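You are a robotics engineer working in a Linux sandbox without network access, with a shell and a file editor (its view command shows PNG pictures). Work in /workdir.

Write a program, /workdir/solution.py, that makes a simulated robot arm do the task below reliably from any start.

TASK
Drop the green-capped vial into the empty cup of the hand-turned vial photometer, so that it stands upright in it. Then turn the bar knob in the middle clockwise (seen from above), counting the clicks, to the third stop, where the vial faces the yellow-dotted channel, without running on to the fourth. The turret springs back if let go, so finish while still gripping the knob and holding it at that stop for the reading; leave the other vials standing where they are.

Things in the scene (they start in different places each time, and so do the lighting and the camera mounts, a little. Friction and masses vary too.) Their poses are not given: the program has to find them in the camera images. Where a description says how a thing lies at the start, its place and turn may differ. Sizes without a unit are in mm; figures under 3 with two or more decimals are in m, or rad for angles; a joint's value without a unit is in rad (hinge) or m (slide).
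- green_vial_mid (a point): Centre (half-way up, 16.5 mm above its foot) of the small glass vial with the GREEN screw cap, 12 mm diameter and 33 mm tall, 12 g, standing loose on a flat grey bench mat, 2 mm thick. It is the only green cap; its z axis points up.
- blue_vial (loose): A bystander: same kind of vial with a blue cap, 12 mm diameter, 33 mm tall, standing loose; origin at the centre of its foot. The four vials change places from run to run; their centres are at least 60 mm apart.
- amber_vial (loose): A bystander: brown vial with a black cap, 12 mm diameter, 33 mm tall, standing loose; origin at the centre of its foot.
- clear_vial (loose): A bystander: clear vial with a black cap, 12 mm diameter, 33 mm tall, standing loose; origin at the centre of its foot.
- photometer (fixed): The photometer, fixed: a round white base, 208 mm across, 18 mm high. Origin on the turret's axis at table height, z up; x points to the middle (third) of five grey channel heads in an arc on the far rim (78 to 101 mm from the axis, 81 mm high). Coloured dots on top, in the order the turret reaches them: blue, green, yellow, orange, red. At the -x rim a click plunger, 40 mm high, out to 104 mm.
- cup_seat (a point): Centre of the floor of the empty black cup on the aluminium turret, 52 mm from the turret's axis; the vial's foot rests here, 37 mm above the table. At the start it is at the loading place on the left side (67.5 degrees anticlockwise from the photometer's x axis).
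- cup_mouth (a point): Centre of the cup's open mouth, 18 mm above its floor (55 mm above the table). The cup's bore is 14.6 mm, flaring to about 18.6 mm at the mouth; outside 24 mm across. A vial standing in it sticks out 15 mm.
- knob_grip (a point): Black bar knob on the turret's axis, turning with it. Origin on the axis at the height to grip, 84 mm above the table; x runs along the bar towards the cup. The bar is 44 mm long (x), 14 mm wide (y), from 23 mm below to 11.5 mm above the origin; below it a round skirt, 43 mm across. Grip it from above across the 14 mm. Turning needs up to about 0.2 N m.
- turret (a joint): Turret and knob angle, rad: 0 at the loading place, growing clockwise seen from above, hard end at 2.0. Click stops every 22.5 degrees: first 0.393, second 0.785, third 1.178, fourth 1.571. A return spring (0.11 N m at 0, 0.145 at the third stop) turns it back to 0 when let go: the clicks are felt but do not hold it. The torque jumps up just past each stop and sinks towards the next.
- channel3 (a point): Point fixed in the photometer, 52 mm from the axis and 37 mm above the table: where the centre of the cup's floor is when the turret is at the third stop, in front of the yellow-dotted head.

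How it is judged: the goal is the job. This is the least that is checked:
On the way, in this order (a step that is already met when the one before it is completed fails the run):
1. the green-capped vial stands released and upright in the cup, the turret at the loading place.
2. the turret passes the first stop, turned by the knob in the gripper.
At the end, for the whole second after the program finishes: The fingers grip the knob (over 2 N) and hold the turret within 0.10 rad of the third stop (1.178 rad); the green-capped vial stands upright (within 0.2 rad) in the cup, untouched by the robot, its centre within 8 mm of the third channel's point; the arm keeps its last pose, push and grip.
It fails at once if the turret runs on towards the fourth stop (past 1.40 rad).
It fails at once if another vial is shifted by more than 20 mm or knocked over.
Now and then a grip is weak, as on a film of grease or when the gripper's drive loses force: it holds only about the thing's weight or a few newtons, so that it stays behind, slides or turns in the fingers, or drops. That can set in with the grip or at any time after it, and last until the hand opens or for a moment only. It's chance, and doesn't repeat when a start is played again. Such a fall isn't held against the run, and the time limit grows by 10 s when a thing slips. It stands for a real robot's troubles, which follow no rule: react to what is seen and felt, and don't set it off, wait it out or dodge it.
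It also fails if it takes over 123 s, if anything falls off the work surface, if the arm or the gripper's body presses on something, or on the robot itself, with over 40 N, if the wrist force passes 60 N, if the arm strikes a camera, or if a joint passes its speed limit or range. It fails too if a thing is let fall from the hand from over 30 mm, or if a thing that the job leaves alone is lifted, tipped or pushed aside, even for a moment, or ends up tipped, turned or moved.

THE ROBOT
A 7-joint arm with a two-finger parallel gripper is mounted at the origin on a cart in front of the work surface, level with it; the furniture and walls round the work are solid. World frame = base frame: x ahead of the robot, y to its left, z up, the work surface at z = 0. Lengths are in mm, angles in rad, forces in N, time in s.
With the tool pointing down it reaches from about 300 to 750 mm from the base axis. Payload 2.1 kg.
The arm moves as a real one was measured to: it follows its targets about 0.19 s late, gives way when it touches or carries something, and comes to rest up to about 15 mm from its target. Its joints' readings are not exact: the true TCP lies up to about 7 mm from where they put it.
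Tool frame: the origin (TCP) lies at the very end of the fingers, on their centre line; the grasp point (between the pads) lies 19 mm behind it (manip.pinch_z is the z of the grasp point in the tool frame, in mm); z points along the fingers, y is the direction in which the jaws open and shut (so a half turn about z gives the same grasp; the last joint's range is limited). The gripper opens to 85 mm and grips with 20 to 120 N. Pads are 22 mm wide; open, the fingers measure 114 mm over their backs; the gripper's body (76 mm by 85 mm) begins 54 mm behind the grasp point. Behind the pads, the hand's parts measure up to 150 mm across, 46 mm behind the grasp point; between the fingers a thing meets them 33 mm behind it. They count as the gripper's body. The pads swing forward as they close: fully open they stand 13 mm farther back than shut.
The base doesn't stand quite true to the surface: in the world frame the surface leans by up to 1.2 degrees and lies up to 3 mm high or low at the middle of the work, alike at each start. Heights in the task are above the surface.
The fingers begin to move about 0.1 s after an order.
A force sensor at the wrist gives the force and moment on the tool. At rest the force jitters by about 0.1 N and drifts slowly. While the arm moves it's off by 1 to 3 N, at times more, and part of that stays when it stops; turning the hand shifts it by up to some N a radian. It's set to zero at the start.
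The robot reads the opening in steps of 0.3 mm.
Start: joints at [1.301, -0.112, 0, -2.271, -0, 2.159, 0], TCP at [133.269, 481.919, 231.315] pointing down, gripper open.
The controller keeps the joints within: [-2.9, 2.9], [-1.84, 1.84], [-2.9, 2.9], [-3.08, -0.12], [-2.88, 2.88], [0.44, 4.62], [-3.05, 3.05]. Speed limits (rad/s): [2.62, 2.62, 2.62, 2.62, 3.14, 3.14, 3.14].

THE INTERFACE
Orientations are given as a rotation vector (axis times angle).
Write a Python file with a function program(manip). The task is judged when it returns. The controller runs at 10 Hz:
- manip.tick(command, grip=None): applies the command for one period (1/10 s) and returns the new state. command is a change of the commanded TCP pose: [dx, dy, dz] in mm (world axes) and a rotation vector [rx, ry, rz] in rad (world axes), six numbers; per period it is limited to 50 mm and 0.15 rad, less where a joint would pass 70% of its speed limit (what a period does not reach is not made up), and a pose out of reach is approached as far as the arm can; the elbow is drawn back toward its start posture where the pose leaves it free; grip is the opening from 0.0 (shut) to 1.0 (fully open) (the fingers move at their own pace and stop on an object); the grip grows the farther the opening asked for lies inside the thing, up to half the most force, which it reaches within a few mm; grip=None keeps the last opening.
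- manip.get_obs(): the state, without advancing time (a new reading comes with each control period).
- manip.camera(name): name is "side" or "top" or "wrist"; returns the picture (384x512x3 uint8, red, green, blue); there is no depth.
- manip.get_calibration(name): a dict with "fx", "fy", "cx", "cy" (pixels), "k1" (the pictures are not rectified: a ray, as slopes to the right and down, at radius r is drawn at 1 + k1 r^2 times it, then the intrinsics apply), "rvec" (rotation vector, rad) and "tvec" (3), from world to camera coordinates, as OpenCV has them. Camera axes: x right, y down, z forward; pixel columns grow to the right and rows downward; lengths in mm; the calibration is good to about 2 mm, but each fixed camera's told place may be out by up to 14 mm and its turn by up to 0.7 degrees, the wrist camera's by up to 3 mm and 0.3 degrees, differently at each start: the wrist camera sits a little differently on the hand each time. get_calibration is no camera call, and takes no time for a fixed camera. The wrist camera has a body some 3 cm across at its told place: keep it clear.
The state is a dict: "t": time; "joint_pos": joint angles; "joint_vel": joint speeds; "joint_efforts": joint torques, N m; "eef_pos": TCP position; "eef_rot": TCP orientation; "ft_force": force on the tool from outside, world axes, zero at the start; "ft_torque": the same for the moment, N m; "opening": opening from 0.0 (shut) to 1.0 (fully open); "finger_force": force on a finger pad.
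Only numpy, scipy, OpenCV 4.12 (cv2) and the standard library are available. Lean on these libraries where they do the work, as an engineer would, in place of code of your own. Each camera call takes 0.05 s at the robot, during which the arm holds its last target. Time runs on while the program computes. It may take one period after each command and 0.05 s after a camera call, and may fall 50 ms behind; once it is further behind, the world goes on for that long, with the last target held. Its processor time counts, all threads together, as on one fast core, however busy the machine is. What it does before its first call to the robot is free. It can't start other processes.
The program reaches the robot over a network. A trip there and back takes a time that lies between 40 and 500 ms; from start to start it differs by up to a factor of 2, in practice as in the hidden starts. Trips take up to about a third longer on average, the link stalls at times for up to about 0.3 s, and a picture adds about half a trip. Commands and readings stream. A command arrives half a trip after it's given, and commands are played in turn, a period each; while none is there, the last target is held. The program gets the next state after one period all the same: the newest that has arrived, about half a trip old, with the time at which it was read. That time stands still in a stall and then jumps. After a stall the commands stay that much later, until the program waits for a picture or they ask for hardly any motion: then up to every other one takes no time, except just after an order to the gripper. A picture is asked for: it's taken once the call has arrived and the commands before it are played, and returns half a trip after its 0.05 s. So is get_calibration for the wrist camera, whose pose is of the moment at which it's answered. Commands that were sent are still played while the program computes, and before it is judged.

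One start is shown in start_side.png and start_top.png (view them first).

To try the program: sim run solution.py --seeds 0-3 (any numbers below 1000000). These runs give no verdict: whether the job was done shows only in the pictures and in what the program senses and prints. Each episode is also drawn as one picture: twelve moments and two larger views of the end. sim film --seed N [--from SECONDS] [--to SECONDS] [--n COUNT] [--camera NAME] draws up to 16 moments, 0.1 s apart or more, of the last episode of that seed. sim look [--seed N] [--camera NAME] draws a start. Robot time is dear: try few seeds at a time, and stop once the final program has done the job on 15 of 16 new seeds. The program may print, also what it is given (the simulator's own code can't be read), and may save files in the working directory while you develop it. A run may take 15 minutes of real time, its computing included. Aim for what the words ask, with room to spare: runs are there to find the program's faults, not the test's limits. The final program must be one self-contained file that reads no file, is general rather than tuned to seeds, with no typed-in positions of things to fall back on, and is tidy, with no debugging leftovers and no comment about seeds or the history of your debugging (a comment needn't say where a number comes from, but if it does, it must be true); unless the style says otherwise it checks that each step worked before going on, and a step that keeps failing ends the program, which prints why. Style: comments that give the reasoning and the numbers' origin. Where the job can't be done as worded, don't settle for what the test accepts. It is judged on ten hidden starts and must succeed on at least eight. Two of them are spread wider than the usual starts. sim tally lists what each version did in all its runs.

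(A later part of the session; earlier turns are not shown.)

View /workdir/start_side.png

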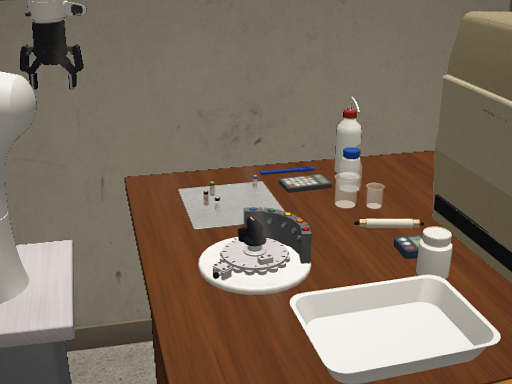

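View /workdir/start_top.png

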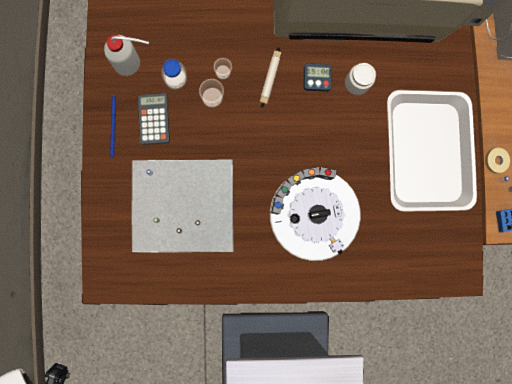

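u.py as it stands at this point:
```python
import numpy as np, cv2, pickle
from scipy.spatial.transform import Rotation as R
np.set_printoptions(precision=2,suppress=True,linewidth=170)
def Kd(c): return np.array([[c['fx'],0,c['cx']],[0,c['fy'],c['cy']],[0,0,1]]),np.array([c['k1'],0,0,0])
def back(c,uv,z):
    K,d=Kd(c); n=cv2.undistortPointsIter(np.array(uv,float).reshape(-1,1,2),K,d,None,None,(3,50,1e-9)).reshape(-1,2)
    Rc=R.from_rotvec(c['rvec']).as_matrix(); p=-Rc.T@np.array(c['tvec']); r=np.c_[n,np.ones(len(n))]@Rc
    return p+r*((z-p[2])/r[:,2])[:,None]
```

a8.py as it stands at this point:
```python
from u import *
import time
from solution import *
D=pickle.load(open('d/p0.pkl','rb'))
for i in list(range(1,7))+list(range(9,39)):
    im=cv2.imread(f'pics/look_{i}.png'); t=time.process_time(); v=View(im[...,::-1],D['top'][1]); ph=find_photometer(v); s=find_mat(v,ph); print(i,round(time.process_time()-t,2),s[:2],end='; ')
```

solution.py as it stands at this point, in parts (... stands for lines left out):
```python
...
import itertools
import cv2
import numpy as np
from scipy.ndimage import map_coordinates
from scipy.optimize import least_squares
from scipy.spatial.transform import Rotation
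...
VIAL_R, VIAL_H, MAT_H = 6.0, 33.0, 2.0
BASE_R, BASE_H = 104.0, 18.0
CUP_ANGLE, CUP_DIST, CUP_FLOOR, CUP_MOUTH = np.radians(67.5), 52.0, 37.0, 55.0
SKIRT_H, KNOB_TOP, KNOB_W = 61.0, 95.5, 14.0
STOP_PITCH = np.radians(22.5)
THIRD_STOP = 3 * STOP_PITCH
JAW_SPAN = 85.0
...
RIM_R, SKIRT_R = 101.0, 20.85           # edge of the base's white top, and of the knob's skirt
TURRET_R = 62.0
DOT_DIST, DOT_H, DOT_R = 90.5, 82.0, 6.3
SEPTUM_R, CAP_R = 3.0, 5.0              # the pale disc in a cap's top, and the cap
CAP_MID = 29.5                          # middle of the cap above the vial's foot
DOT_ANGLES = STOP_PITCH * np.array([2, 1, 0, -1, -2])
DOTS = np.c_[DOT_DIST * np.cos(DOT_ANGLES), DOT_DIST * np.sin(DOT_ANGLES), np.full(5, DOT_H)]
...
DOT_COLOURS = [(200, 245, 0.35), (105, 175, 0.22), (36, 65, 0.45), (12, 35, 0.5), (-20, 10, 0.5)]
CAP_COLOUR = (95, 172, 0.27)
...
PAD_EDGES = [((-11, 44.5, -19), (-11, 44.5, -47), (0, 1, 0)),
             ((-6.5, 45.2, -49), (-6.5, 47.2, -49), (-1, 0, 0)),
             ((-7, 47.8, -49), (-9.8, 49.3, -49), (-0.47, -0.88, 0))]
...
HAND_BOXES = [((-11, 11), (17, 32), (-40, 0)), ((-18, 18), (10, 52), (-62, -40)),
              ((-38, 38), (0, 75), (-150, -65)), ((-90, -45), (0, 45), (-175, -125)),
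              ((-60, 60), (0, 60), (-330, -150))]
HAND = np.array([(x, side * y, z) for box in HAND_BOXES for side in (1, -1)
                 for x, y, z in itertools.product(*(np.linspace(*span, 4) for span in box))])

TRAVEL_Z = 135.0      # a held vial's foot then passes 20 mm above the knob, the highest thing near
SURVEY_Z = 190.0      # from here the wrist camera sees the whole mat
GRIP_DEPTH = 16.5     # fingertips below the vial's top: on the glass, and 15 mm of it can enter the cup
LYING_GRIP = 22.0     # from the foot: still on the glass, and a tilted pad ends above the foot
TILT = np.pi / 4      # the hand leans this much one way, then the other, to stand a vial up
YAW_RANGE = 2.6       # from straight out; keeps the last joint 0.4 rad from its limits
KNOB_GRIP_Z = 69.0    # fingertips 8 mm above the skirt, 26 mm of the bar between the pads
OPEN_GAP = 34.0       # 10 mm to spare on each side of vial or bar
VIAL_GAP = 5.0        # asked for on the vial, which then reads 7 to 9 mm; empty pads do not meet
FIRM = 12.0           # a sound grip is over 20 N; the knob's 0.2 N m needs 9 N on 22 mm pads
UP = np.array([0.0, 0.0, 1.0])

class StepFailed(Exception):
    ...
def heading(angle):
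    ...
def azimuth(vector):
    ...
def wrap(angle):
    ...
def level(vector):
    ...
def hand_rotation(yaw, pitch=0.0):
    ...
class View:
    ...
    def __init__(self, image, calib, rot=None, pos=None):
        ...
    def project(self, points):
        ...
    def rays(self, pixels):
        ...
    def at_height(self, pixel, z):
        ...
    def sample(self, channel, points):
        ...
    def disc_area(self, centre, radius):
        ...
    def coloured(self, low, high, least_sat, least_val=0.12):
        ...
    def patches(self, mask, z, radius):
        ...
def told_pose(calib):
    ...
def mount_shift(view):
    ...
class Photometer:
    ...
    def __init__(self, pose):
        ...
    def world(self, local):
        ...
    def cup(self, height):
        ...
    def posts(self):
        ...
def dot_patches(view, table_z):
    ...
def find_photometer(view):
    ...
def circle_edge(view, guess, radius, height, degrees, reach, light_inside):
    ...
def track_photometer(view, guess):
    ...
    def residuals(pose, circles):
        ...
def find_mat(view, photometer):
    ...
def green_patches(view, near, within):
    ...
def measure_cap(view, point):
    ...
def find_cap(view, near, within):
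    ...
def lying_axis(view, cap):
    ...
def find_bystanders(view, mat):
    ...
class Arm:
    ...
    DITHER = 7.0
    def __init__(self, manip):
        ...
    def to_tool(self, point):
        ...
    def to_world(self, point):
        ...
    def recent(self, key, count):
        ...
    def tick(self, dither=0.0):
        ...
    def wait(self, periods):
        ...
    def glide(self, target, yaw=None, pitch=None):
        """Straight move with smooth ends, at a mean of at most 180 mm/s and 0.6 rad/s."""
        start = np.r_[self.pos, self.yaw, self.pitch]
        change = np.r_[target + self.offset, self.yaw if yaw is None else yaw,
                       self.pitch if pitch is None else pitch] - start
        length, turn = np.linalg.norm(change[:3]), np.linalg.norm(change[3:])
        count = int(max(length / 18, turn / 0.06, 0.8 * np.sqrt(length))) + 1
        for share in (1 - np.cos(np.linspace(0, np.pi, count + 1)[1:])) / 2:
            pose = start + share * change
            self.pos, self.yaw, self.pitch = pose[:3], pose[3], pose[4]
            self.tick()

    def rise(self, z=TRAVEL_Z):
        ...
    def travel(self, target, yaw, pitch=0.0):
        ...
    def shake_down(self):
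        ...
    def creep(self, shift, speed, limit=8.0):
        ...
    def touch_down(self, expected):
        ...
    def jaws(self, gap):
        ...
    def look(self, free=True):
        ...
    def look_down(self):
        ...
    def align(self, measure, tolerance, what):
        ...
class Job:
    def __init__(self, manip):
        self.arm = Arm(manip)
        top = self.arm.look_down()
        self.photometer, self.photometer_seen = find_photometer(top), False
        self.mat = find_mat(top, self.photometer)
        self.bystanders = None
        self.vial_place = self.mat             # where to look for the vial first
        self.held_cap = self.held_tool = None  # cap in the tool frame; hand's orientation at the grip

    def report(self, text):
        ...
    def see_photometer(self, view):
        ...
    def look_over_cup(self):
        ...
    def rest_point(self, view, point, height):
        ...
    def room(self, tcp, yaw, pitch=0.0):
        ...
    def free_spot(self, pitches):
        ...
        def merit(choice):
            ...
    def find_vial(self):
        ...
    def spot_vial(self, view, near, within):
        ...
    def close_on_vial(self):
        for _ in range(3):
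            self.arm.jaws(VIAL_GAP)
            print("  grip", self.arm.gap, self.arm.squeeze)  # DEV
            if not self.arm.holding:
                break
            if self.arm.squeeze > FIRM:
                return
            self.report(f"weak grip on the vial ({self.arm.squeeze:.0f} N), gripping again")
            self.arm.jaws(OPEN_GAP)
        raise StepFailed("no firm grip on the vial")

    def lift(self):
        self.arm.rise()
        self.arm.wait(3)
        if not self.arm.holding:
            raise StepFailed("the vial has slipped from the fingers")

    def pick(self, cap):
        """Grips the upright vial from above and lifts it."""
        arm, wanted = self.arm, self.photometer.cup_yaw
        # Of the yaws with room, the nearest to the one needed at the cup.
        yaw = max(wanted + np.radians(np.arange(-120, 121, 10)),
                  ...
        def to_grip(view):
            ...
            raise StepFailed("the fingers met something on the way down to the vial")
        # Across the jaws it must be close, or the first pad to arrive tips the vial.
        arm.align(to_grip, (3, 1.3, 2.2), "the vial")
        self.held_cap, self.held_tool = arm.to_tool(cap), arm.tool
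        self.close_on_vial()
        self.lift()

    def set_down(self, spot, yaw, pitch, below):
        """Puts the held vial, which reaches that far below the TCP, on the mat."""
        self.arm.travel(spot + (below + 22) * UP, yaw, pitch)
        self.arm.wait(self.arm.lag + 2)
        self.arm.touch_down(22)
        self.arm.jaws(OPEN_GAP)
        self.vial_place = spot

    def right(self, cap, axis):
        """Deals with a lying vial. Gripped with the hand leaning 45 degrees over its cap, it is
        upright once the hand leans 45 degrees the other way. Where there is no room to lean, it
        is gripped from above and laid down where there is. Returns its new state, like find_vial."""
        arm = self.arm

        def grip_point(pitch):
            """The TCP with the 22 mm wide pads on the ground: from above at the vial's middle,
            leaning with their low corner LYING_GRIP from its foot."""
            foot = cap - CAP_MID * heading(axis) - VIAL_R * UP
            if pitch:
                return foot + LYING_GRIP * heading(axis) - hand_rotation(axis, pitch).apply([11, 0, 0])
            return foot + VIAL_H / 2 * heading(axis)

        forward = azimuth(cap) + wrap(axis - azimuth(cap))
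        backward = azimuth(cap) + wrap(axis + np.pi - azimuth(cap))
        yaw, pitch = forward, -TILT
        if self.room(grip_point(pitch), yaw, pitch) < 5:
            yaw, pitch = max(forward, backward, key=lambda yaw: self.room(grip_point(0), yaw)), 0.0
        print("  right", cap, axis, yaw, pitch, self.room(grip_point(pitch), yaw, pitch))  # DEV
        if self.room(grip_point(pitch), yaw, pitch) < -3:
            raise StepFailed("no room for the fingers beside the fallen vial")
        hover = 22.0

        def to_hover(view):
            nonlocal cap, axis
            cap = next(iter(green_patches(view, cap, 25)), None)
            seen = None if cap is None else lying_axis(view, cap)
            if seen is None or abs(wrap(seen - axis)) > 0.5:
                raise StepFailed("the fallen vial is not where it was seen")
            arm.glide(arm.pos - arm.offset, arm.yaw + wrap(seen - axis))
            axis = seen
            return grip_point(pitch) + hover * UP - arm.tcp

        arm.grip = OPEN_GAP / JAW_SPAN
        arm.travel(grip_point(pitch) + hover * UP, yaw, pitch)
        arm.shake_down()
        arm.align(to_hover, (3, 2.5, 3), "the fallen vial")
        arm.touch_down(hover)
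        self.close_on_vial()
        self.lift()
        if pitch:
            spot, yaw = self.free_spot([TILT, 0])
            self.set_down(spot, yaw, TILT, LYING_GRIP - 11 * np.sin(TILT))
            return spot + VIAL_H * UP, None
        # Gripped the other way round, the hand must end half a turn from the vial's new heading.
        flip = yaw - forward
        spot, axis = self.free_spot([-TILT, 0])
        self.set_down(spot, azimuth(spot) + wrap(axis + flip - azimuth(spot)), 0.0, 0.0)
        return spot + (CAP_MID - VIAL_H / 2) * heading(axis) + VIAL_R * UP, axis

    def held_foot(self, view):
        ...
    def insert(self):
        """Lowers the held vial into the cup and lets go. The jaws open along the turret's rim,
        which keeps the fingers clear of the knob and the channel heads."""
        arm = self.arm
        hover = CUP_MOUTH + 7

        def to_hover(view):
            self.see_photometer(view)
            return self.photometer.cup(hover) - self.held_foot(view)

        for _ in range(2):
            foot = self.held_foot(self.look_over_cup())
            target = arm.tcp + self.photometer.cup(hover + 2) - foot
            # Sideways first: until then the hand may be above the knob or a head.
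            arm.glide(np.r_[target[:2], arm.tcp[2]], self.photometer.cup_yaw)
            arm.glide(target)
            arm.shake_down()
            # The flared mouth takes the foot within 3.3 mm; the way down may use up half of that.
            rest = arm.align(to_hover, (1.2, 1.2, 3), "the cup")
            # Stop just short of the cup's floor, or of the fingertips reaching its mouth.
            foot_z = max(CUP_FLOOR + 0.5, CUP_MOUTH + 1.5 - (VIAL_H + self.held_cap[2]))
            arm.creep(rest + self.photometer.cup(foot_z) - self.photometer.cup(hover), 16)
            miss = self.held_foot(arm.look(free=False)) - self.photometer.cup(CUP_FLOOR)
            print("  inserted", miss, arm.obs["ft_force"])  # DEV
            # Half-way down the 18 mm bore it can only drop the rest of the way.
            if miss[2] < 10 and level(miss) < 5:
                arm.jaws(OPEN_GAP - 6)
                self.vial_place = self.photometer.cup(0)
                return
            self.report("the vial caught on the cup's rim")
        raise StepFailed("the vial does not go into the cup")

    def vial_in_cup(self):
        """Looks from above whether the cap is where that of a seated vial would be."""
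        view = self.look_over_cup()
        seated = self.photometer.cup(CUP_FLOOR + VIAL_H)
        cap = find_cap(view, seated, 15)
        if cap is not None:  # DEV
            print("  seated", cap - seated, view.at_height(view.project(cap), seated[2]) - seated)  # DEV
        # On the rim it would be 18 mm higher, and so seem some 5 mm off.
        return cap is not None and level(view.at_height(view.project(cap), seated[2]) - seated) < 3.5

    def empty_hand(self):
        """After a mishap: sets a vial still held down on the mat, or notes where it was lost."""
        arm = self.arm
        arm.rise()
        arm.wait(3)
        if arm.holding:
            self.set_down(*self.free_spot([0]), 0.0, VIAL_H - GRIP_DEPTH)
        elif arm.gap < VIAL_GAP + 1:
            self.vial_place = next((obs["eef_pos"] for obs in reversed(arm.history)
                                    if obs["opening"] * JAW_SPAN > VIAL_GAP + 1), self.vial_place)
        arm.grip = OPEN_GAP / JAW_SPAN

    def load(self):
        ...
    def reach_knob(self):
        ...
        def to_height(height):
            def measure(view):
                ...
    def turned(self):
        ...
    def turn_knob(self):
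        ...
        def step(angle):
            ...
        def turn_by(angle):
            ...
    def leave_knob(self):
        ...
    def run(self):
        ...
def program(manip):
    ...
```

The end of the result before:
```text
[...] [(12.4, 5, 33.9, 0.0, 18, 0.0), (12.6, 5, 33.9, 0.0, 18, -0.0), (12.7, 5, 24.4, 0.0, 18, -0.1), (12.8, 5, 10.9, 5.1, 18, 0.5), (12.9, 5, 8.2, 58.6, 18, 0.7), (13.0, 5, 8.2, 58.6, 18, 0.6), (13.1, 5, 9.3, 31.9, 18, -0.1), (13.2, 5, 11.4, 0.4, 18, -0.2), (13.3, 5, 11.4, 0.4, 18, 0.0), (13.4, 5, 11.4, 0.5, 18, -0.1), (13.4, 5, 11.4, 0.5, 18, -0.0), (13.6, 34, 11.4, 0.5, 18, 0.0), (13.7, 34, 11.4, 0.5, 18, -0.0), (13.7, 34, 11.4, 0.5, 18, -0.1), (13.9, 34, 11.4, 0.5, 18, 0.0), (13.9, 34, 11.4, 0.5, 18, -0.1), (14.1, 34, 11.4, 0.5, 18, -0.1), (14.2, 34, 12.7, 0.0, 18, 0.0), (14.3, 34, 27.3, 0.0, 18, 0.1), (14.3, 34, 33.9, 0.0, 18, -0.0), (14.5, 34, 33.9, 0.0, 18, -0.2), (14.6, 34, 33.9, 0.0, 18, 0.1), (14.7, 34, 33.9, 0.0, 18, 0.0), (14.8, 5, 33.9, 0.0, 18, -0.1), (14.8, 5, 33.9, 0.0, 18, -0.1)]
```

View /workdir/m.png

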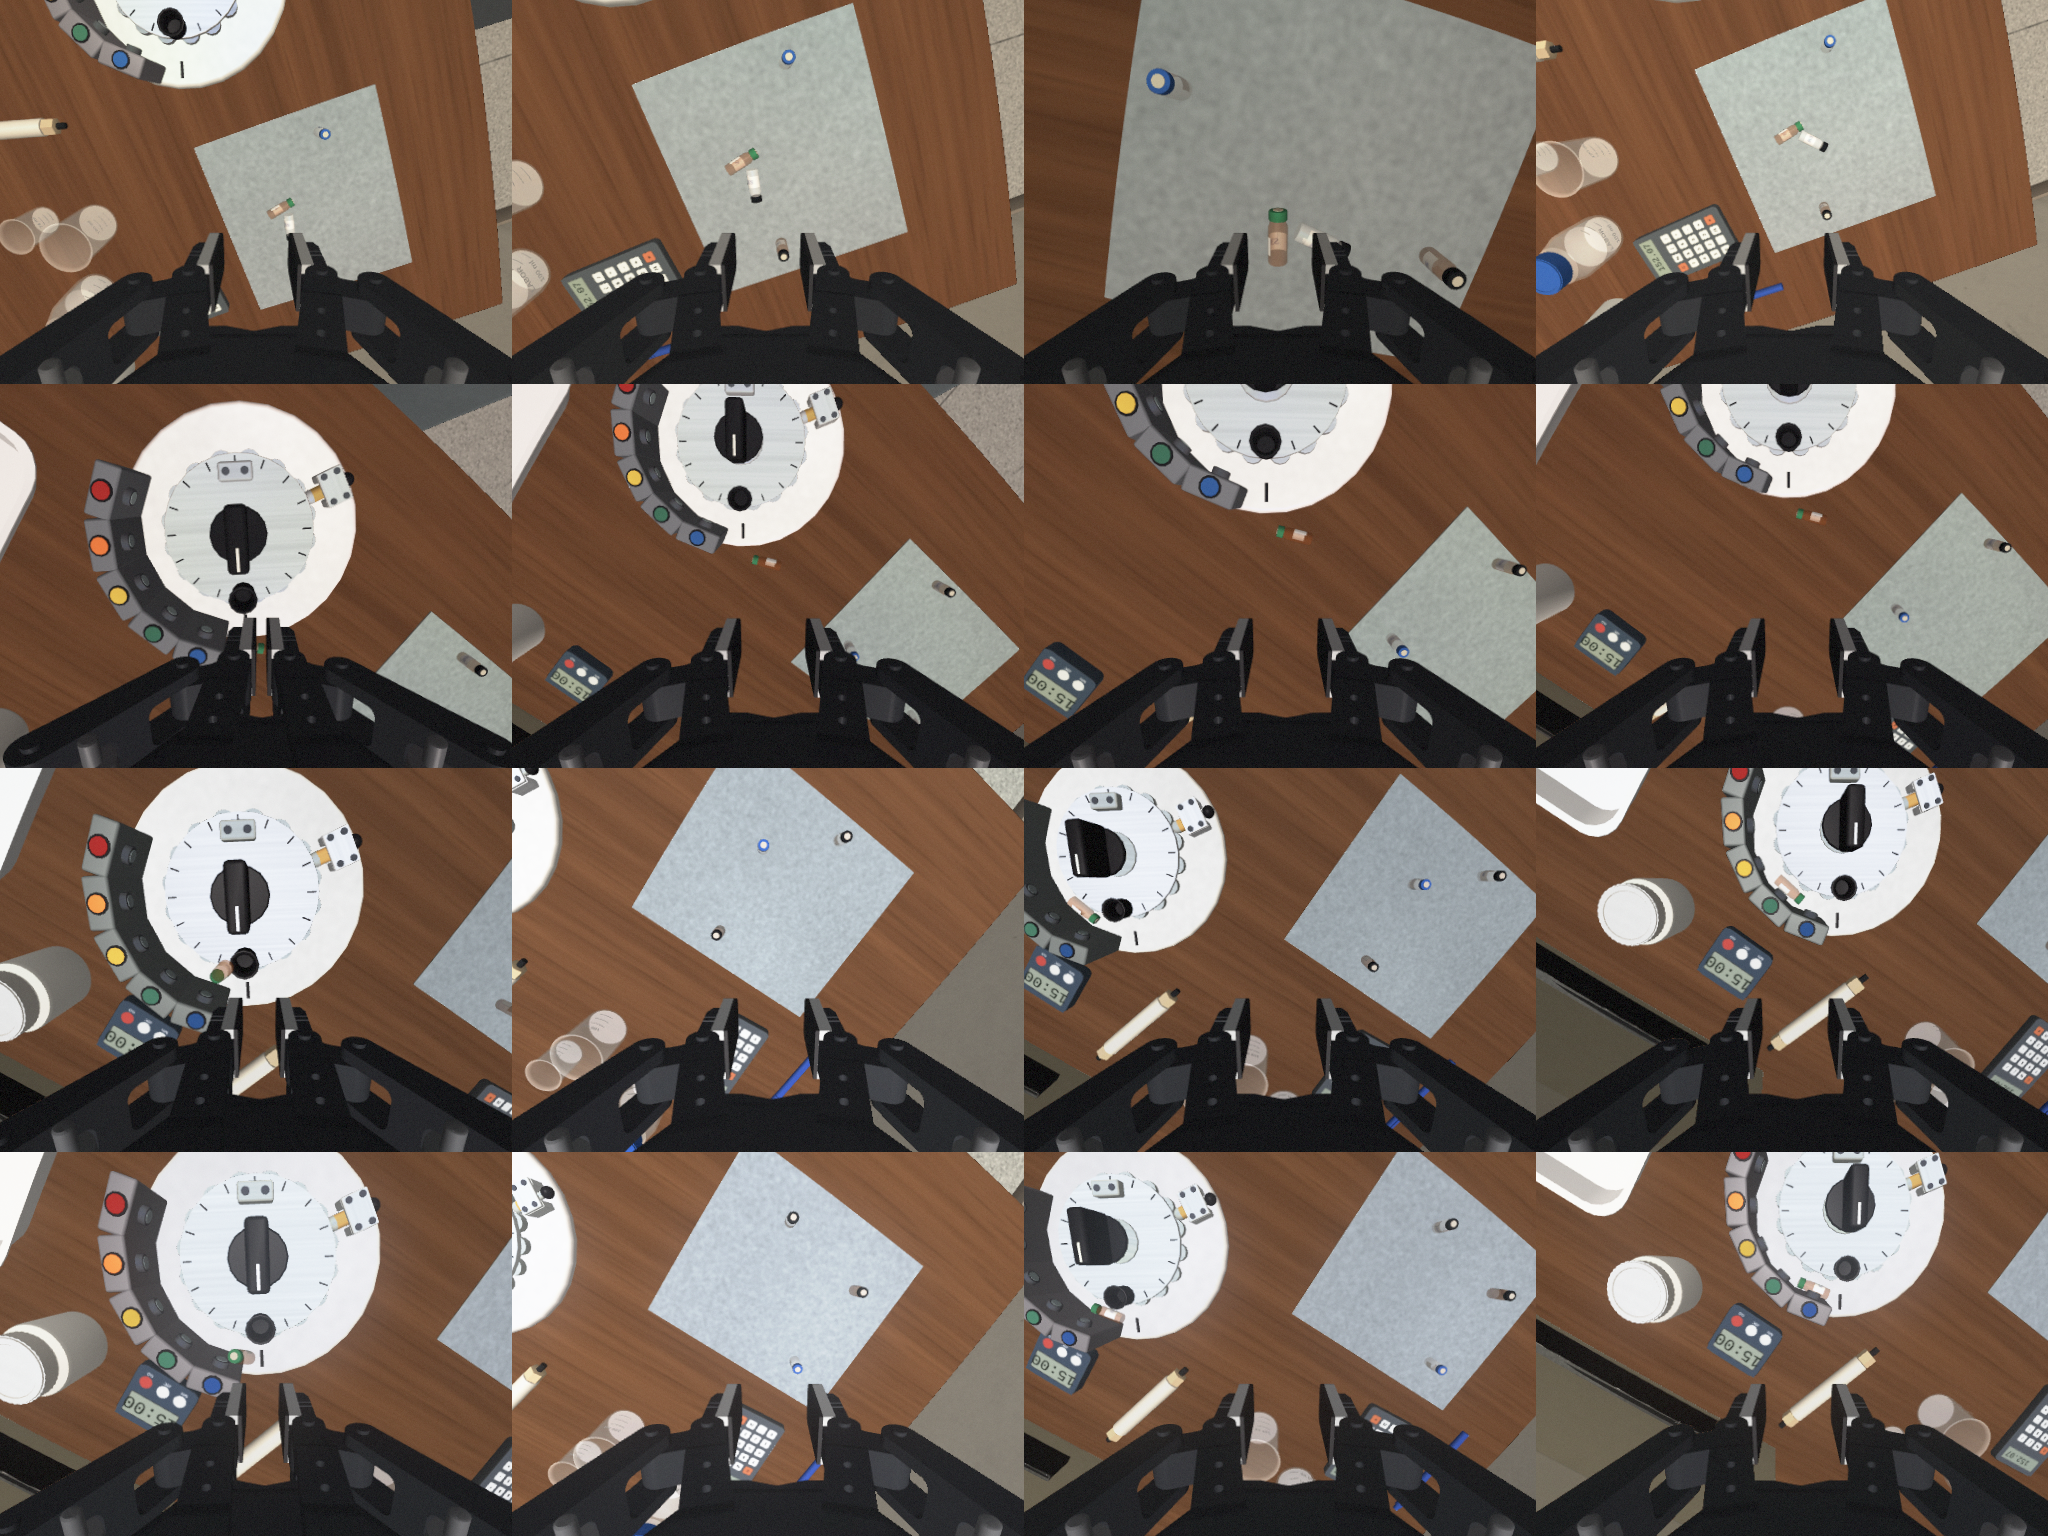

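```bash
cd /workdir; python3 - <<'E'
s=open('solution.py').read()
def rep(a,b):
    global s
    assert s.count(a)==1,a
    s=s.replace(a,b)
rep('''at a mean of at most 180 mm/s and 0.6 rad/s."""''','''at a mean of at most 180 mm/s, 0.8 rad/s of yaw and
        0.6 rad/s of pitch. The peaks are then inside what the controller takes in a period."""''')
rep('''np.linalg.norm(change[3:])
        count = int(max(length / 18, turn / 0.06, 0.8''','''np.linalg.norm(change[3:] / [0.08, 0.06])
        count = int(max(length / 18, turn, 0.8''')
open('solution.py','w').write(s)
E
cp solution.py src.py
for s in $(seq 100 219); do sim look --seed $s --camera top; done | sed 's/picture: //' > tops.txt; cat > a8.py <<'E'
from u import *
from solution import *
D=pickle.load(open('d/p0.pkl','rb')); A=[];T=[]
for i,f in enumerate(open('tops.txt').read().split()):
    im=cv2.imread(f); v=View(im[...,::-1],D['top'][1])
    try:
        ph=find_photometer(v); s=find_mat(v,ph); w=v.sample(v.grey,ph.world(85*heading(np.radians(np.r_[80:150:10,210:280:10]))+18*UP))
        A.append(np.r_[100+i,s[:2],ph.pose[:2],ph.pose[3],np.median(w),w.min(),np.median(v.sample(v.hsv[1],s+30*heading(np.arange(12.)))),np.median(v.hsv[1][260:290,130:450]),len({p[0] for p in dot_patches(v,0) if level(p[2]-ph.world(DOTS[p[0]]))<8})])
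    except StepFailed as e: print(100+i,e)
A=np.array(A); print(A.min(0));print(A.max(0)); print(A[A.argmin(0),0],A[A.argmax(0),0])
E
python3 a8.py
cat > kslip.py <<'E'

_t0=_Rec.tick
def _tick(s,c,grip=None):
    s.n=getattr(s,'n',0)
    if s.n or (grip==0 and c[5]<-.02): s.n+=1
    if 30<=s.n<36: grip=.45
    return _t0(s,c,grip)
_Rec.tick=_tick
E
cat src.py log.py kslip.py > dev.py; sim run dev.py --seeds 34-35
```

```text
[100.   449.22 237.54 385.33 -95.75  -0.73 220.82 215.79   0.02   0.45   4.  ]
[219.   497.91 287.81 618.5   76.27   0.51 248.11 245.66   0.14   0.67   5.  ]
[100. 209. 102. 207. 205. 205. 115. 115. 160. 177. 101.] [219. 215. 116. 215. 116. 138. 198. 198. 159. 215. 100.]
seed 34: ran (63.39 s)
  peaks (forces smoothed over 0.04 s; joint_speed as a share of its limit): {'wrist_N': 18.45, 'joint_speed': 0.38}
  printed:
    TAG 539e
      others [array([492.93, 172.72,  35.  ]), array([565.25, 205.35,  35.  ]), array([586.99, 262.41,  35.  ])]
      yaw 0.0 15
      cap [552.28 312.08  33.86]
      cap [552.61 311.21  33.9 ]
      align the vial 10.3 [-0.76  0.9   3.1 ]
      cap [552.42 311.89  33.2 ]
      align the vial 12.1 [0.18 0.27 0.86]
      grip 11.384426229508195 0.5549672618508339
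      13.4 s  weak grip on the vial (1 N), gripping again
      grip 8.207377049180328 59.32618796825409
      16.7 s  vial lifted
      phot [552.38 -30.34   2.45] [10.69 -0.89 -0.85]
      held [  0.7   -0.19 -15.32] 8.207377049180328 59.14424657821655
      phot [552.65 -30.     1.63] [10.66 -0.74 -0.94]
      held [  0.48  -0.19 -15.72] 8.207377049180328 59.14377003908157
      align the cup 22.3 [0.28 4.87 5.54]
      phot [552.78 -30.54   1.63] [10.69 -0.75 -0.99]
      held [  0.64  -0.19 -15.4 ] 8.207377049180328 59.145631939172745
      align the cup 24.1 [-1.05  1.66  2.24]
      phot [552.8  -30.38   1.62] [10.65 -0.81 -0.98]
      held [  0.42  -0.19 -15.79] 8.207377049180328 59.14729580283165
      align the cup 25.9 [-1.21  0.38  0.79]
      held [  0.26  -0.19 -16.09] 8.207377049180328 59.135492742061615
      inserted [ 0.59 -0.42  2.56] [-0.02  0.08 -0.23]
      phot [552.87 -31.69   2.57] [10.53 -1.06 -0.93]
      seated [-0.02  1.04 -4.49] [-0.26 -0.47  0.  ]
      32.1 s  the vial stands in the cup
      phot [550.3  -31.82   1.98] [10.53 -1.05 -0.93]
      align the knob 34.9 [1.07 2.87 2.55]
      phot [550.35 -31.16   1.13] [10.53 -1.05 -0.93]
      align the knob 37.9 [1.1  0.78 2.72]
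      40.9 s  click 1 at 0.41 rad
      42.2 s  click 2 at 0.79 rad
      42.3 s  lost hold of the knob (0 N, 22.5 mm)
      phot [552.55 -31.88   2.44] [10.5  -1.04 -0.85]
      seated [-0.86  0.76 -3.87] [-1.16 -0.58 -0.  ]
      phot [550.45 -31.76   2.07] [10.5  -1.04 -0.85]
      align the knob 50.4 [0.83 0.59 2.06]
      phot [550.54 -30.94   1.03] [10.51 -1.05 -0.85]
      align the knob 53.4 [0.17 0.51 0.73]
      56.3 s  click 1 at 0.39 rad
      57.8 s  click 2 at 0.81 rad
      59.1 s  click 3 at 1.19 rad
      61.6 s  holding the turret at 1.181 rad after 3 clicks
seed 35: ran (65.77 s, 0.06 s of it while the program computed)
  peaks (forces smoothed over 0.04 s; joint_speed as a share of its limit): {'wrist_N': 18.01, 'joint_speed': 0.34}
  printed:
    TAG 2abf
      others [array([580.11, 136.38,  35.  ]), array([468.21, 172.59,  35.  ]), array([572.24, 192.8 ,  35.  ]), array([543.83, 339.37,  35.  ])]
      yaw 0.0 15
      cap [538.95 265.44  31.85]
      cap [539.21 264.38  33.29]
      align the vial 11.5 [-0.83  1.18  1.82]
      grip 8.207377049180328 58.741963505744934
      13.8 s  vial lifted
      phot [586.59  42.02   2.78] [29.2  -0.92 -1.28]
      held [ -0.43  -0.05 -14.5 ] 8.207377049180328 58.66619914770126
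      phot [586.13  41.57   2.  ] [29.18 -0.71 -1.32]
      held [ -0.4   -0.07 -14.46] 8.207377049180328 58.664405196905136
      align the cup 19.4 [-1.8   8.86  6.95]
      phot [586.17  41.77   1.83] [29.26 -0.72 -1.34]
      held [ -0.68  -0.06 -14.97] 8.207377049180328 58.66387993097305
      align the cup 21.4 [-0.5   0.55  1.96]
      held [ -0.68  -0.06 -14.97] 8.207377049180328 58.66728946566582
      inserted [0.27 0.1  1.36] [ 0.24 -0.27 -0.08]
      phot [586.69  40.4    2.65] [29.1  -1.   -1.28]
      seated [-0.18  1.05 -4.34] [ 0.11 -0.38 -0.  ]
      28.5 s  the vial stands in the cup
      phot [584.16  39.6    2.05] [29.1  -1.   -1.28]
      align the knob 31.5 [2.41 3.77 2.65]
      phot [584.32  39.58   2.02] [29.1  -1.   -1.28]
      align the knob 33.6 [-0.31  1.55  1.12]
      phot [584.1   40.28   1.14] [29.1  -1.   -1.28]
      align the knob 36.7 [-0.92 -0.94  0.87]
      40.0 s  click 1 at 0.40 rad
      41.4 s  lost hold of the knob (0 N, 17.7 mm)
      phot [586.56  39.63   2.69] [29.04 -0.97 -1.28]
      seated [-0.17  0.38 -2.  ] [-0.02 -0.32  0.  ]
      phot [584.27  40.01   2.18] [29.04 -0.97 -1.28]
      align the knob 49.3 [0.8  5.03 1.88]
      phot [584.38  39.83   2.21] [29.04 -0.97 -1.28]
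      align the knob 51.4 [-0.13  1.54  1.84]
      phot [584.17  40.51   1.06] [29.05 -0.98 -1.28]
      align the knob 54.6 [-0.46  0.01  1.12]
      58.0 s  click 1 at 0.42 rad
      59.3 s  click 2 at 0.80 rad
      60.6 s  click 3 at 1.19 rad
      63.9 s  holding the turret at 1.179 rad after 3 clicks
seed 34 drawn, picture: /workdir/pics/film_20_34.png
seed 35 drawn, picture: /workdir/pics/film_20_35.png
2 run
```

```bash
cd /workdir; python3 - <<'E'
s=open('src.py').read()
def rep(a,b):
    global s
    assert s.count(a)==1,a
    s=s.replace(a,b)
rep('''            if self.arm.squeeze > FIRM:
                return
''','''            if self.arm.squeeze > FIRM:
                self.taken_from = (self.arm.tcp, self.arm.yaw, self.arm.pitch)
                return
''')
rep('''    def lift(self):
        self.arm.rise()
        self.arm.wait(3)
        if not self.arm.holding:
            raise StepFailed("the vial has slipped from the fingers")
''','''    def check_grip(self):
        if not self.arm.holding:
            raise StepFailed("the vial has slipped from the fingers")
        if self.arm.squeeze < FIRM:
            raise StepFailed(f"the grip on the vial has gone weak ({self.arm.squeeze:.0f} N)")

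    def lift(self):
        self.arm.rise()
        self.arm.wait(3)
        self.check_grip()
''')
rep('''    def set_down(self, spot, yaw, pitch, below):
        """Puts the held vial, which reaches that far below the TCP, on the mat."""
        self.arm.travel(spot + (below + 22) * UP, yaw, pitch)
        self.arm.wait(self.arm.lag + 2)
        self.arm.touch_down(22)
        self.arm.jaws(OPEN_GAP)
        self.vial_place = spot
''','''    def set_down(self, tcp, yaw, pitch):
        """Sets the held vial down by feel, expecting it to land with the hand at this pose."""
        self.arm.travel(tcp + TOUCH_HOVER * UP, yaw, pitch)
        self.arm.wait(self.arm.lag + 2)
        self.arm.touch_down(TOUCH_HOVER)
        self.arm.jaws(OPEN_GAP)
        self.vial_place = tcp
''')
rep("        hover = 22.0\n","")
rep("grip_point(pitch) + hover * UP - arm.tcp","grip_point(pitch) + TOUCH_HOVER * UP - arm.tcp")
rep("grip_point(pitch) + hover * UP, yaw","grip_point(pitch) + TOUCH_HOVER * UP, yaw")
rep("arm.touch_down(hover)","arm.touch_down(TOUCH_HOVER)")
rep("YAW_RANGE = 2.6 ","TOUCH_HOVER = 22.0    # moves by feel start this high: a lying vial's 12 mm and the errors of height\nYAW_RANGE = 2.6 ")
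rep("self.set_down(spot, yaw, TILT, LYING_GRIP - 11 * np.sin(TILT))","self.set_down(spot + (LYING_GRIP - 11 * np.sin(TILT)) * UP, yaw, TILT)")
rep("azimuth(spot)), 0.0, 0.0)","azimuth(spot)), 0.0)")
rep("self.set_down(*self.free_spot([0]), 0.0, VIAL_H - GRIP_DEPTH)","self.set_down(*self.taken_from)")
rep("sets a vial still held down on the mat, or","puts a vial still held back where it came from, or")
rep('''        self.held_cap = self.held_tool = None ''','''        self.taken_from = None                 # hand's pose (TCP, yaw, pitch) at the last grip on it
        self.held_cap = self.held_tool = None ''')
rep('''            foot = self.held_foot(self.look_over_cup())
''','''            view = self.look_over_cup()
            self.check_grip()
            foot = self.held_foot(view)
''')
rep('''        raise StepFailed("no firm grip on the vial")''','''        self.arm.jaws(OPEN_GAP)
        raise StepFailed("no firm grip on the vial")''')
open('src.py','w').write(s)
open('solution.py','w').write(''.join(l for l in s.splitlines(True) if not l.rstrip().endswith('# DEV')))
E
cat > fake.py <<'E'

_t0=_Rec.tick
def _tick(s,c,grip=None):
    s.n=getattr(s,'n',0)
    if s.n or (s.L and s.L[-1][2]['finger_force']>20 and c[2]>1): s.n+=1
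    o=dict(_t0(s,c,grip))
    if 5<=s.n<25: o['finger_force']=.5
    return o
_Rec.tick=_tick
E
cat src.py log.py fake.py > dev.py; sim run dev.py --seeds 26 | grep -v '  phot\|  held'; awk 'length>110' solution.py; sed -n '330,720p' solution.py
```

```text
seed 26: ran (70.75 s, 0.06 s of it while the program computed)
  peaks (forces smoothed over 0.04 s; joint_speed as a share of its limit): {'wrist_N': 10.4, 'joint_speed': 0.27}
  printed:
    TAG a8c1
      others [array([589.02, 160.16,  35.  ]), array([473.82, 184.43,  35.  ]), array([444.8 , 329.03,  35.  ])]
      yaw 0.0 15
      cap [558.3  299.08  33.38]
      cap [557.33 300.26  33.48]
      align the vial 11.3 [1.57 0.6  2.06]
      grip 8.207377049180328 58.61080348491669
      13.8 s  the grip on the vial has gone weak (0 N)
      yaw 0.0 15
      cap [560.86 301.68  33.68]
      cap [560.58 301.75  34.26]
      align the vial 29.8 [-0.16  0.4   2.27]
      cap [560.53 301.64  34.44]
      align the vial 31.9 [-0.11  0.05 -0.11]
      grip 8.207377049180328 59.24012616276741
      34.3 s  vial lifted
      align the cup 40.2 [-2.17  3.85  5.26]
      align the cup 42.2 [-1.47  1.43  2.84]
      align the cup 44.3 [-1.26 -0.04  0.74]
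      inserted [0.24 0.26 1.74] [-0.07  0.32 -0.49]
      seated [ 0.16  0.84 -3.55] [ 0.45 -0.36  0.  ]
      51.2 s  the vial stands in the cup
      align the knob 54.3 [-0.26  4.12  2.23]
      align the knob 56.4 [-0.66  1.05  1.65]
      align the knob 59.6 [-0.39 -0.13  0.88]
      62.9 s  click 1 at 0.40 rad
      64.2 s  click 2 at 0.78 rad
      65.6 s  click 3 at 1.19 rad
      68.9 s  holding the turret at 1.180 rad after 3 clicks
seed 26 drawn, picture: /workdir/pics/film_21_26.png
1 run

def lying_axis(view, cap):
    """Heading from foot to cap of a vial lying with the middle of its cap at the point, or None.
    Glass and label make a 12 mm stripe that differs in colour from the ground on both sides."""
    angles = np.radians(np.arange(0, 360, 3.0))
    along, across = heading(angles)[:, None, None], heading(angles + np.pi / 2)[:, None, None]
    offsets = np.array([-8.5, -3.5, 3.5, 8.5])
    points = cap - along * np.arange(7, CAP_MID - 1, 1.5)[:, None, None] + across * offsets[:, None]
    colours = np.stack([view.sample(view.image[..., k], points) for k in range(3)], -1)
    steps = np.linalg.norm(colours[:, :, [1, 2]] - colours[:, :, [0, 3]], axis=-1)
    score = np.sqrt(np.nan_to_num(steps.min(-1))).mean(1) ** 2
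    best = np.argmax(score)
    if score[best] < 15:
        return None
    # The score has a flat top, so take the middle of it.
    weights = np.maximum(score - 0.7 * score[best], 0) * (np.abs(wrap(angles - angles[best])) < 0.5)
    return azimuth(weights @ heading(angles))


def find_bystanders(view, mat):
    """Tops of the black and blue caps that stand on the mat."""
    _, sat, val = view.hsv
    mat_level = np.nanmedian(view.sample(val, mat + 50 * heading(np.arange(12.0))))
    mask = ((val < 0.6 * mat_level) & (sat < 0.33)) | view.coloured(200, 245, 0.4)
    mask = cv2.morphologyEx(mask.astype(np.uint8), cv2.MORPH_CLOSE, np.ones((3, 3)))
    # The pale septum tells a cap from a dark speck.
    return [point for _, point, area in view.patches(mask, MAT_H + VIAL_H, CAP_R)
            if 0.25 < area < 3 and level(point - mat) < 180
            and view.sample(val, point + 2 * heading(np.arange(6.0))).max() > 0.8 * mat_level]


# ---------------------------------------------------------------- moving

class Arm:
    """Motion and pictures. pos, yaw and pitch are the commanded pose."""

    # Joint friction lets the arm stick up to 5 mm either side of its target. A 2.5 Hz circle of
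    # this radius on the target moves it by about 1 mm, and lets it follow small steps to 1 mm.
    DITHER = 7.0

    def __init__(self, manip):
        self.manip = manip
        start = manip.get_obs()["t"]
        self.calib = manip.get_calibration("wrist")
        self.obs = manip.get_obs()
        self.history = [self.obs]
        # Periods from a command to the reading of its effect: the clock has just shown half a
        # trip; a trip may take a third longer, and arm and fingers add about 0.3 s.
        self.lag = int(np.clip(27 * (self.obs["t"] - start), 1, 7)) + 3
        self.pos, self.yaw, self.pitch, self.grip = self.tcp.copy(), self.read_yaw, 0.0, 1.0
        self.sent_pos, self.sent_rot = self.pos, self.tool
        self.offset = np.zeros(3)  # commanded less reached position, when last at rest and free
        rot, pos = told_pose(self.calib)
        self.cam_rot, self.cam_pos = self.tool.inv() * rot, self.to_tool(pos)
        self.mount_known = False

    tcp = property(lambda self: self.obs["eef_pos"])
    tool = property(lambda self: Rotation.from_rotvec(self.obs["eef_rot"]))
    read_yaw = property(lambda self: azimuth(self.tool.apply([1, 0, 0])))
    gap = property(lambda self: self.obs["opening"] * JAW_SPAN)
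    squeeze = property(lambda self: self.obs["finger_force"])
    holding = property(lambda self: VIAL_GAP + 1 < self.gap < 2 * VIAL_R + 4)

    def to_tool(self, point):
        return self.tool.inv().apply(point - self.tcp)

    def to_world(self, point):
        return self.tcp + self.tool.apply(point)

    def recent(self, key, count):
        return np.array([obs[key] for obs in self.history[-count:]])

    def tick(self, dither=0.0):
        pos = self.pos + dither * heading(np.pi / 2 * len(self.history))
        rot = hand_rotation(self.yaw, self.pitch)
        command = np.r_[pos - self.sent_pos, (rot * self.sent_rot.inv()).as_rotvec()]
        self.sent_pos, self.sent_rot = pos, rot
        self.obs = self.manip.tick(command, self.grip)
        self.history.append(self.obs)

    def wait(self, periods):
        for _ in range(periods):
            self.tick()

    def glide(self, target, yaw=None, pitch=None):
        """Straight move with smooth ends, at a mean of at most 180 mm/s, 0.8 rad/s of yaw and
        0.6 rad/s of pitch. The peaks are then inside what the controller takes in a period."""
        start = np.r_[self.pos, self.yaw, self.pitch]
        change = np.r_[target + self.offset, self.yaw if yaw is None else yaw,
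                       self.pitch if pitch is None else pitch] - start
        length, turn = np.linalg.norm(change[:3]), np.linalg.norm(change[3:] / [0.08, 0.06])
        count = int(max(length / 18, turn, 0.8 * np.sqrt(length))) + 1
        for share in (1 - np.cos(np.linspace(0, np.pi, count + 1)[1:])) / 2:
            pose = start + share * change
            self.pos, self.yaw, self.pitch = pose[:3], pose[3], pose[4]
            self.tick()

    def rise(self, z=TRAVEL_Z):
        """Straight up to the height, if below it."""
        here = self.pos - self.offset
        if here[2] < z - 5:
            self.glide(np.r_[here[:2], z])

    def travel(self, target, yaw, pitch=0.0):
        """Up, across at a safe height, and straight down to the target."""
        self.rise()
        self.glide(np.r_[target[:2], max(target[2], TRAVEL_Z)], yaw, pitch)
        if target[2] < TRAVEL_Z:
            self.glide(target)

    def shake_down(self):
        """Dithers the arm to the middle of its friction band, fading out."""
        for share in (1, 1, 1, 1, 1, 0.9, 0.75, 0.5):
            self.tick(share * self.DITHER)

    def creep(self, shift, speed, limit=8.0):
        """Slow dithered move, which stays straight. Stops, returning False, if the force passes
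        the limit; at 0.6 N/mm of stiffness the commands under way then add a few N."""
        free = self.obs["ft_force"]
        count = int(10 * np.linalg.norm(shift) / speed) + 1
        for _ in range(count):
            self.pos = self.pos + shift / count
            self.tick(self.DITHER)
            if np.linalg.norm(self.obs["ft_force"] - free) > limit:
                return False
        self.shake_down()
        return True

    def touch_down(self, expected):
        """Lowers the resting hand until it, or what it holds, meets the surface expected that far below."""
        if self.creep(-(expected + 30) * UP, 16, 3.5):
            raise StepFailed("felt no surface below the hand")
        # Take back the commands still under way, which leaves a light touch.
        self.glide(np.r_[(self.pos - self.offset)[:2], self.tcp[2]])

    def jaws(self, gap):
        """Orders an opening in mm and waits until the fingers have stopped."""
        self.grip, before = gap / JAW_SPAN, self.gap
        for count in range(self.lag + 15):
            self.tick()
            begun = abs(self.gap - before) > 1 or count > self.lag + 3
            if begun and np.ptp(self.recent("t", 4)) > 0.15 and np.ptp(self.recent("opening", 4)) < 0.005:
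                return

    def look(self, free=True):
        """A wrist picture. The call waits for the commands under way, and the pause for the arm
        to stop; the camera's pose then follows from the TCP's without another trip."""
        self.wait(4)
        image = self.manip.camera("wrist")
        self.obs = self.manip.get_obs()
        if free:
            self.offset = np.clip(self.pos - self.tcp, -25, 25)
            # Friction leaves up to 0.025 rad. More is a turn that the controller cut short at a
            # joint's speed limit and does not make up, so the next command asks for it again.
            if 0.04 < (self.sent_rot * self.tool.inv()).magnitude() < 0.15:
                self.sent_rot = self.tool
        if not self.mount_known:
            self.cam_pos = self.cam_pos + mount_shift(View(image, self.calib, self.cam_rot, self.cam_pos))
            self.mount_known = True
        return View(image, self.calib, self.tool * self.cam_rot, self.to_world(self.cam_pos))

    def look_down(self):
        return View(self.manip.camera("top"), self.manip.get_calibration("top"))

    def align(self, measure, tolerance, what):
        """Looks and corrects until the move that measure(view) asks for is within the tolerance
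        (tool axes). Every further look allows a little more, so as not to chase the noise."""
        for attempt in range(6):
            error = measure(self.look())
            if np.all(np.abs(self.tool.inv().apply(error)) < np.multiply(tolerance, 1 + 0.15 * attempt)):
                return error
            if np.linalg.norm(error) > 25:
                break
            self.pos = self.pos + error * (1.0 if attempt == 0 else 0.8)
            self.shake_down()
        raise StepFailed(f"could not line up with {what}")


# ---------------------------------------------------------------- the job

class Job:
    def __init__(self, manip):
        self.arm = Arm(manip)
        top = self.arm.look_down()
        self.photometer, self.photometer_seen = find_photometer(top), False
        self.mat = find_mat(top, self.photometer)
        self.bystanders = None
        self.vial_place = self.mat             # where to look for the vial first
        self.taken_from = None                 # hand's pose (TCP, yaw, pitch) at the last grip on it
        self.held_cap = self.held_tool = None  # cap in the tool frame; hand's orientation at the grip

    def report(self, text):
        print(f"{self.arm.obs['t']:6.1f} s  {text}")

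    # ---- the surroundings

    def see_photometer(self, view):
        guess = self.photometer if self.photometer_seen else find_photometer(view)
        self.photometer, self.photometer_seen = track_photometer(view, guess), True

    def look_over_cup(self):
        self.arm.travel(np.r_[self.photometer.cup(0)[:2], TRAVEL_Z], self.photometer.cup_yaw)
        view = self.arm.look()
        self.see_photometer(view)
        return view

    def rest_point(self, view, point, height):
        """Moves a point along its line of sight to the height above turret, base or mat."""
        pixel = view.project(point)
        for radius, top in ((TURRET_R, CUP_FLOOR), (RIM_R, BASE_H)):
            point = view.at_height(pixel, top + height)
            if self.photometer_seen and level(point - self.photometer.origin) < radius:
                return point
        return view.at_height(pixel, MAT_H + height)

    def room(self, tcp, yaw, pitch=0.0):
        """The hand's least distance from photometer and other vials, counted up to 15 mm; minus
        infinity where the arm can't go. They all stand up, so the way down is no tighter."""
        rot = hand_rotation(yaw, pitch)
        wrist = tcp + rot.apply([0, 0, -250])
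        if abs(yaw - azimuth(tcp)) > YAW_RANGE:
            return -np.inf
        # Leaning towards the robot stretches the wrist into its singular pose; leaning away ends
        # at the arm's reach, and at the tall bottles behind the mat.
        if pitch and not (level(tcp) - 30 < level(wrist) < 700 and wrist[0] < self.mat[0] + 170):
            return -np.inf
        vials = [(*cap[:2], VIAL_R, cap[2]) for cap in self.bystanders]
        posts = np.array(self.photometer.posts() + vials)
        points = (tcp + rot.apply(HAND))[:, None]
        beside = np.linalg.norm(points[..., :2] - posts[:, :2], axis=-1) - posts[:, 2]
        return min(np.maximum(beside, points[..., 2] - posts[:, 3]).min(), 15)

    def free_spot(self, pitches):
        """(point on the mat, yaw) with the most room for the hand at all the pitches."""
        def merit(choice):
            point, yaw = choice
            apart = min([level(point - cap) for cap in self.bystanders] + [60])
            return (min(self.room(point + 8 * UP, yaw, pitch) for pitch in pitches)
                    + 0.5 * apart - 0.01 * level(point - self.mat) - abs(yaw - self.arm.yaw))

        grid = [self.mat + (x, y, 0) for x in (-55, 0, 55) for y in (-60, -20, 20, 60)]
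        yaws = azimuth(self.mat) + np.array([-2, -1.6, -1.2, 0, 1.2, 1.6, 2])
        return max(itertools.product(grid, yaws), key=merit)

    # ---- finding the vial

    def find_vial(self):
        """(top of the cap, None) if the vial stands, (middle of the cap, heading) if it lies."""
        arm, cup = self.arm, self.photometer.cup(0)
        between, aside = (self.mat + cup) / 2, 90 * heading(azimuth(self.mat - cup) + np.pi / 2)
        for place in (self.vial_place, between, self.mat, cup, between + aside, self.photometer.origin):
            # The camera sees best what lies a little behind the fingertips.
            yaw = self.photometer.cup_yaw
            arm.travel(np.r_[(place + 40 * heading(yaw))[:2], SURVEY_Z], yaw)
            view = arm.look()
            found = self.spot_vial(view, place, 250)
            if self.bystanders is None:
                self.bystanders = [cap for cap in find_bystanders(view, self.mat)
                                   if found is None or level(cap - found[0]) > 20]
            if found is None:
                continue
            cap, axis = found
            # Near the photometer, the top camera's idea of its place is not good enough.
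            if not self.photometer_seen and level(cap - self.photometer.origin) < BASE_R + 100:
                self.look_over_cup()
                cap, axis = self.spot_vial(view, place, 250) or found
            if axis is None:
                return cap, None
            arm.travel(np.r_[(cap + 50 * heading(yaw))[:2], TRAVEL_Z], yaw)
            found = self.spot_vial(arm.look(), cap, 40)
            if found is not None:
                return found
        raise StepFailed("the green-capped vial is not to be found")

    def spot_vial(self, view, near, within):
        """The vial as find_vial returns it, from one picture; None if it is not there."""
        patches = green_patches(view, np.r_[near[:2], VIAL_H], within)
        for patch in patches:
            cap = measure_cap(view, self.rest_point(view, patch, VIAL_H))
            if cap is not None:
                # From afar the known height is better than the one from the septum's size.
                return self.rest_point(view, cap, VIAL_H), None
        green_dot = self.photometer.world(DOTS[1])
        for patch in patches:
            off_dot = level(view.at_height(view.project(patch), green_dot[2]) - green_dot)
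            cap = self.rest_point(view, patch, VIAL_R)
            axis = lying_axis(view, cap)
            if axis is not None and off_dot > (10 if self.photometer_seen else 40):
                return cap, axis
        return None

    # ---- handling the vial

    def close_on_vial(self):
        for _ in range(3):
            self.arm.jaws(VIAL_GAP)
            if not self.arm.holding:
                break
            if self.arm.squeeze > FIRM:
                self.taken_from = (self.arm.tcp, self.arm.yaw, self.arm.pitch)
                return
            self.report(f"weak grip on the vial ({self.arm.squeeze:.0f} N), gripping again")
            self.arm.jaws(OPEN_GAP)
        self.arm.jaws(OPEN_GAP)
        raise StepFailed("no firm grip on the vial")

    def check_grip(self):
        if not self.arm.holding:
            raise StepFailed("the vial has slipped from the fingers")
        if self.arm.squeeze < FIRM:
            raise StepFailed(f"the grip on the vial has gone weak ({self.arm.squeeze:.0f} N)")

    def lift(self):
        self.arm.rise()
        self.arm.wait(3)
        self.check_grip()

    def pick(self, cap):
        """Grips the upright vial from above and lifts it."""
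        arm, wanted = self.arm, self.photometer.cup_yaw
        # Of the yaws with room, the nearest to the one needed at the cup.
        yaw = max(wanted + np.radians(np.arange(-120, 121, 10)),
                  key=lambda yaw: self.room(cap - GRIP_DEPTH * UP, yaw) - 2 * abs(yaw - wanted))
        if self.room(cap - GRIP_DEPTH * UP, yaw) < 0:
            raise StepFailed("no room for the fingers beside the vial")

        def to_grip(view):
            nonlocal cap
            cap = find_cap(view, cap, 25)
            if cap is None:
                raise StepFailed("the vial is not where it was seen")
            return cap - GRIP_DEPTH * UP - arm.tcp

        arm.grip = OPEN_GAP / JAW_SPAN
        arm.travel(cap + 20 * UP, yaw)
        arm.shake_down()
        move = to_grip(arm.look())
        arm.pos = arm.pos + move * [1, 1, 0]
        if not arm.creep(move * UP, 40):
            raise StepFailed("the fingers met something on the way down to the vial")
        # Across the jaws it must be close, or the first pad to arrive tips the vial.
        arm.align(to_grip, (3, 1.3, 2.2), "the vial")
        self.held_cap, self.held_tool = arm.to_tool(cap), arm.tool
        self.close_on_vial()
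        self.lift()

    def set_down(self, tcp, yaw, pitch):
        """Sets the held vial down by feel, expecting it to land with the hand at this pose."""
        self.arm.travel(tcp + TOUCH_HOVER * UP, yaw, pitch)
        self.arm.wait(self.arm.lag + 2)
        self.arm.touch_down(TOUCH_HOVER)
        self.arm.jaws(OPEN_GAP)
        self.vial_place = tcp

    def right(self, cap, axis):
        """Deals with a lying vial. Gripped with the hand leaning 45 degrees over its cap, it is
        upright once the hand leans 45 degrees the other way. Where there is no room to lean, it
        is gripped from above and laid down where there is. Returns its new state, like find_vial."""
        arm = self.arm

        def grip_point(pitch):
            """The TCP with the 22 mm wide pads on the ground: from above at the vial's middle,
            leaning with their low corner LYING_GRIP from its foot."""
            foot = cap - CAP_MID * heading(axis) - VIAL_R * UP
            if pitch:
                return foot + LYING_GRIP * heading(axis) - hand_rotation(axis, pitch).apply([11, 0, 0])
            return foot + VIAL_H / 2 * heading(axis)

        forward = azimuth(cap) + wrap(axis - azimuth(cap))
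        backward = azimuth(cap) + wrap(axis + np.pi - azimuth(cap))
        yaw, pitch = forward, -TILT
        if self.room(grip_point(pitch), yaw, pitch) < 5:
            yaw, pitch = max(forward, backward, key=lambda yaw: self.room(grip_point(0), yaw)), 0.0
        if self.room(grip_point(pitch), yaw, pitch) < -3:
            raise StepFailed("no room for the fingers beside the fallen vial")

        def to_hover(view):
            nonlocal cap, axis
            cap = next(iter(green_patches(view, cap, 25)), None)
            seen = None if cap is None else lying_axis(view, cap)
            if seen is None or abs(wrap(seen - axis)) > 0.5:
                raise StepFailed("the fallen vial is not where it was seen")
            arm.glide(arm.pos - arm.offset, arm.yaw + wrap(seen - axis))
            axis = seen
            return grip_point(pitch) + TOUCH_HOVER * UP - arm.tcp

        arm.grip = OPEN_GAP / JAW_SPAN
        arm.travel(grip_point(pitch) + TOUCH_HOVER * UP, yaw, pitch)
        arm.shake_down()
        arm.align(to_hover, (3, 2.5, 3), "the fallen vial")
        arm.touch_down(TOUCH_HOVER)
```

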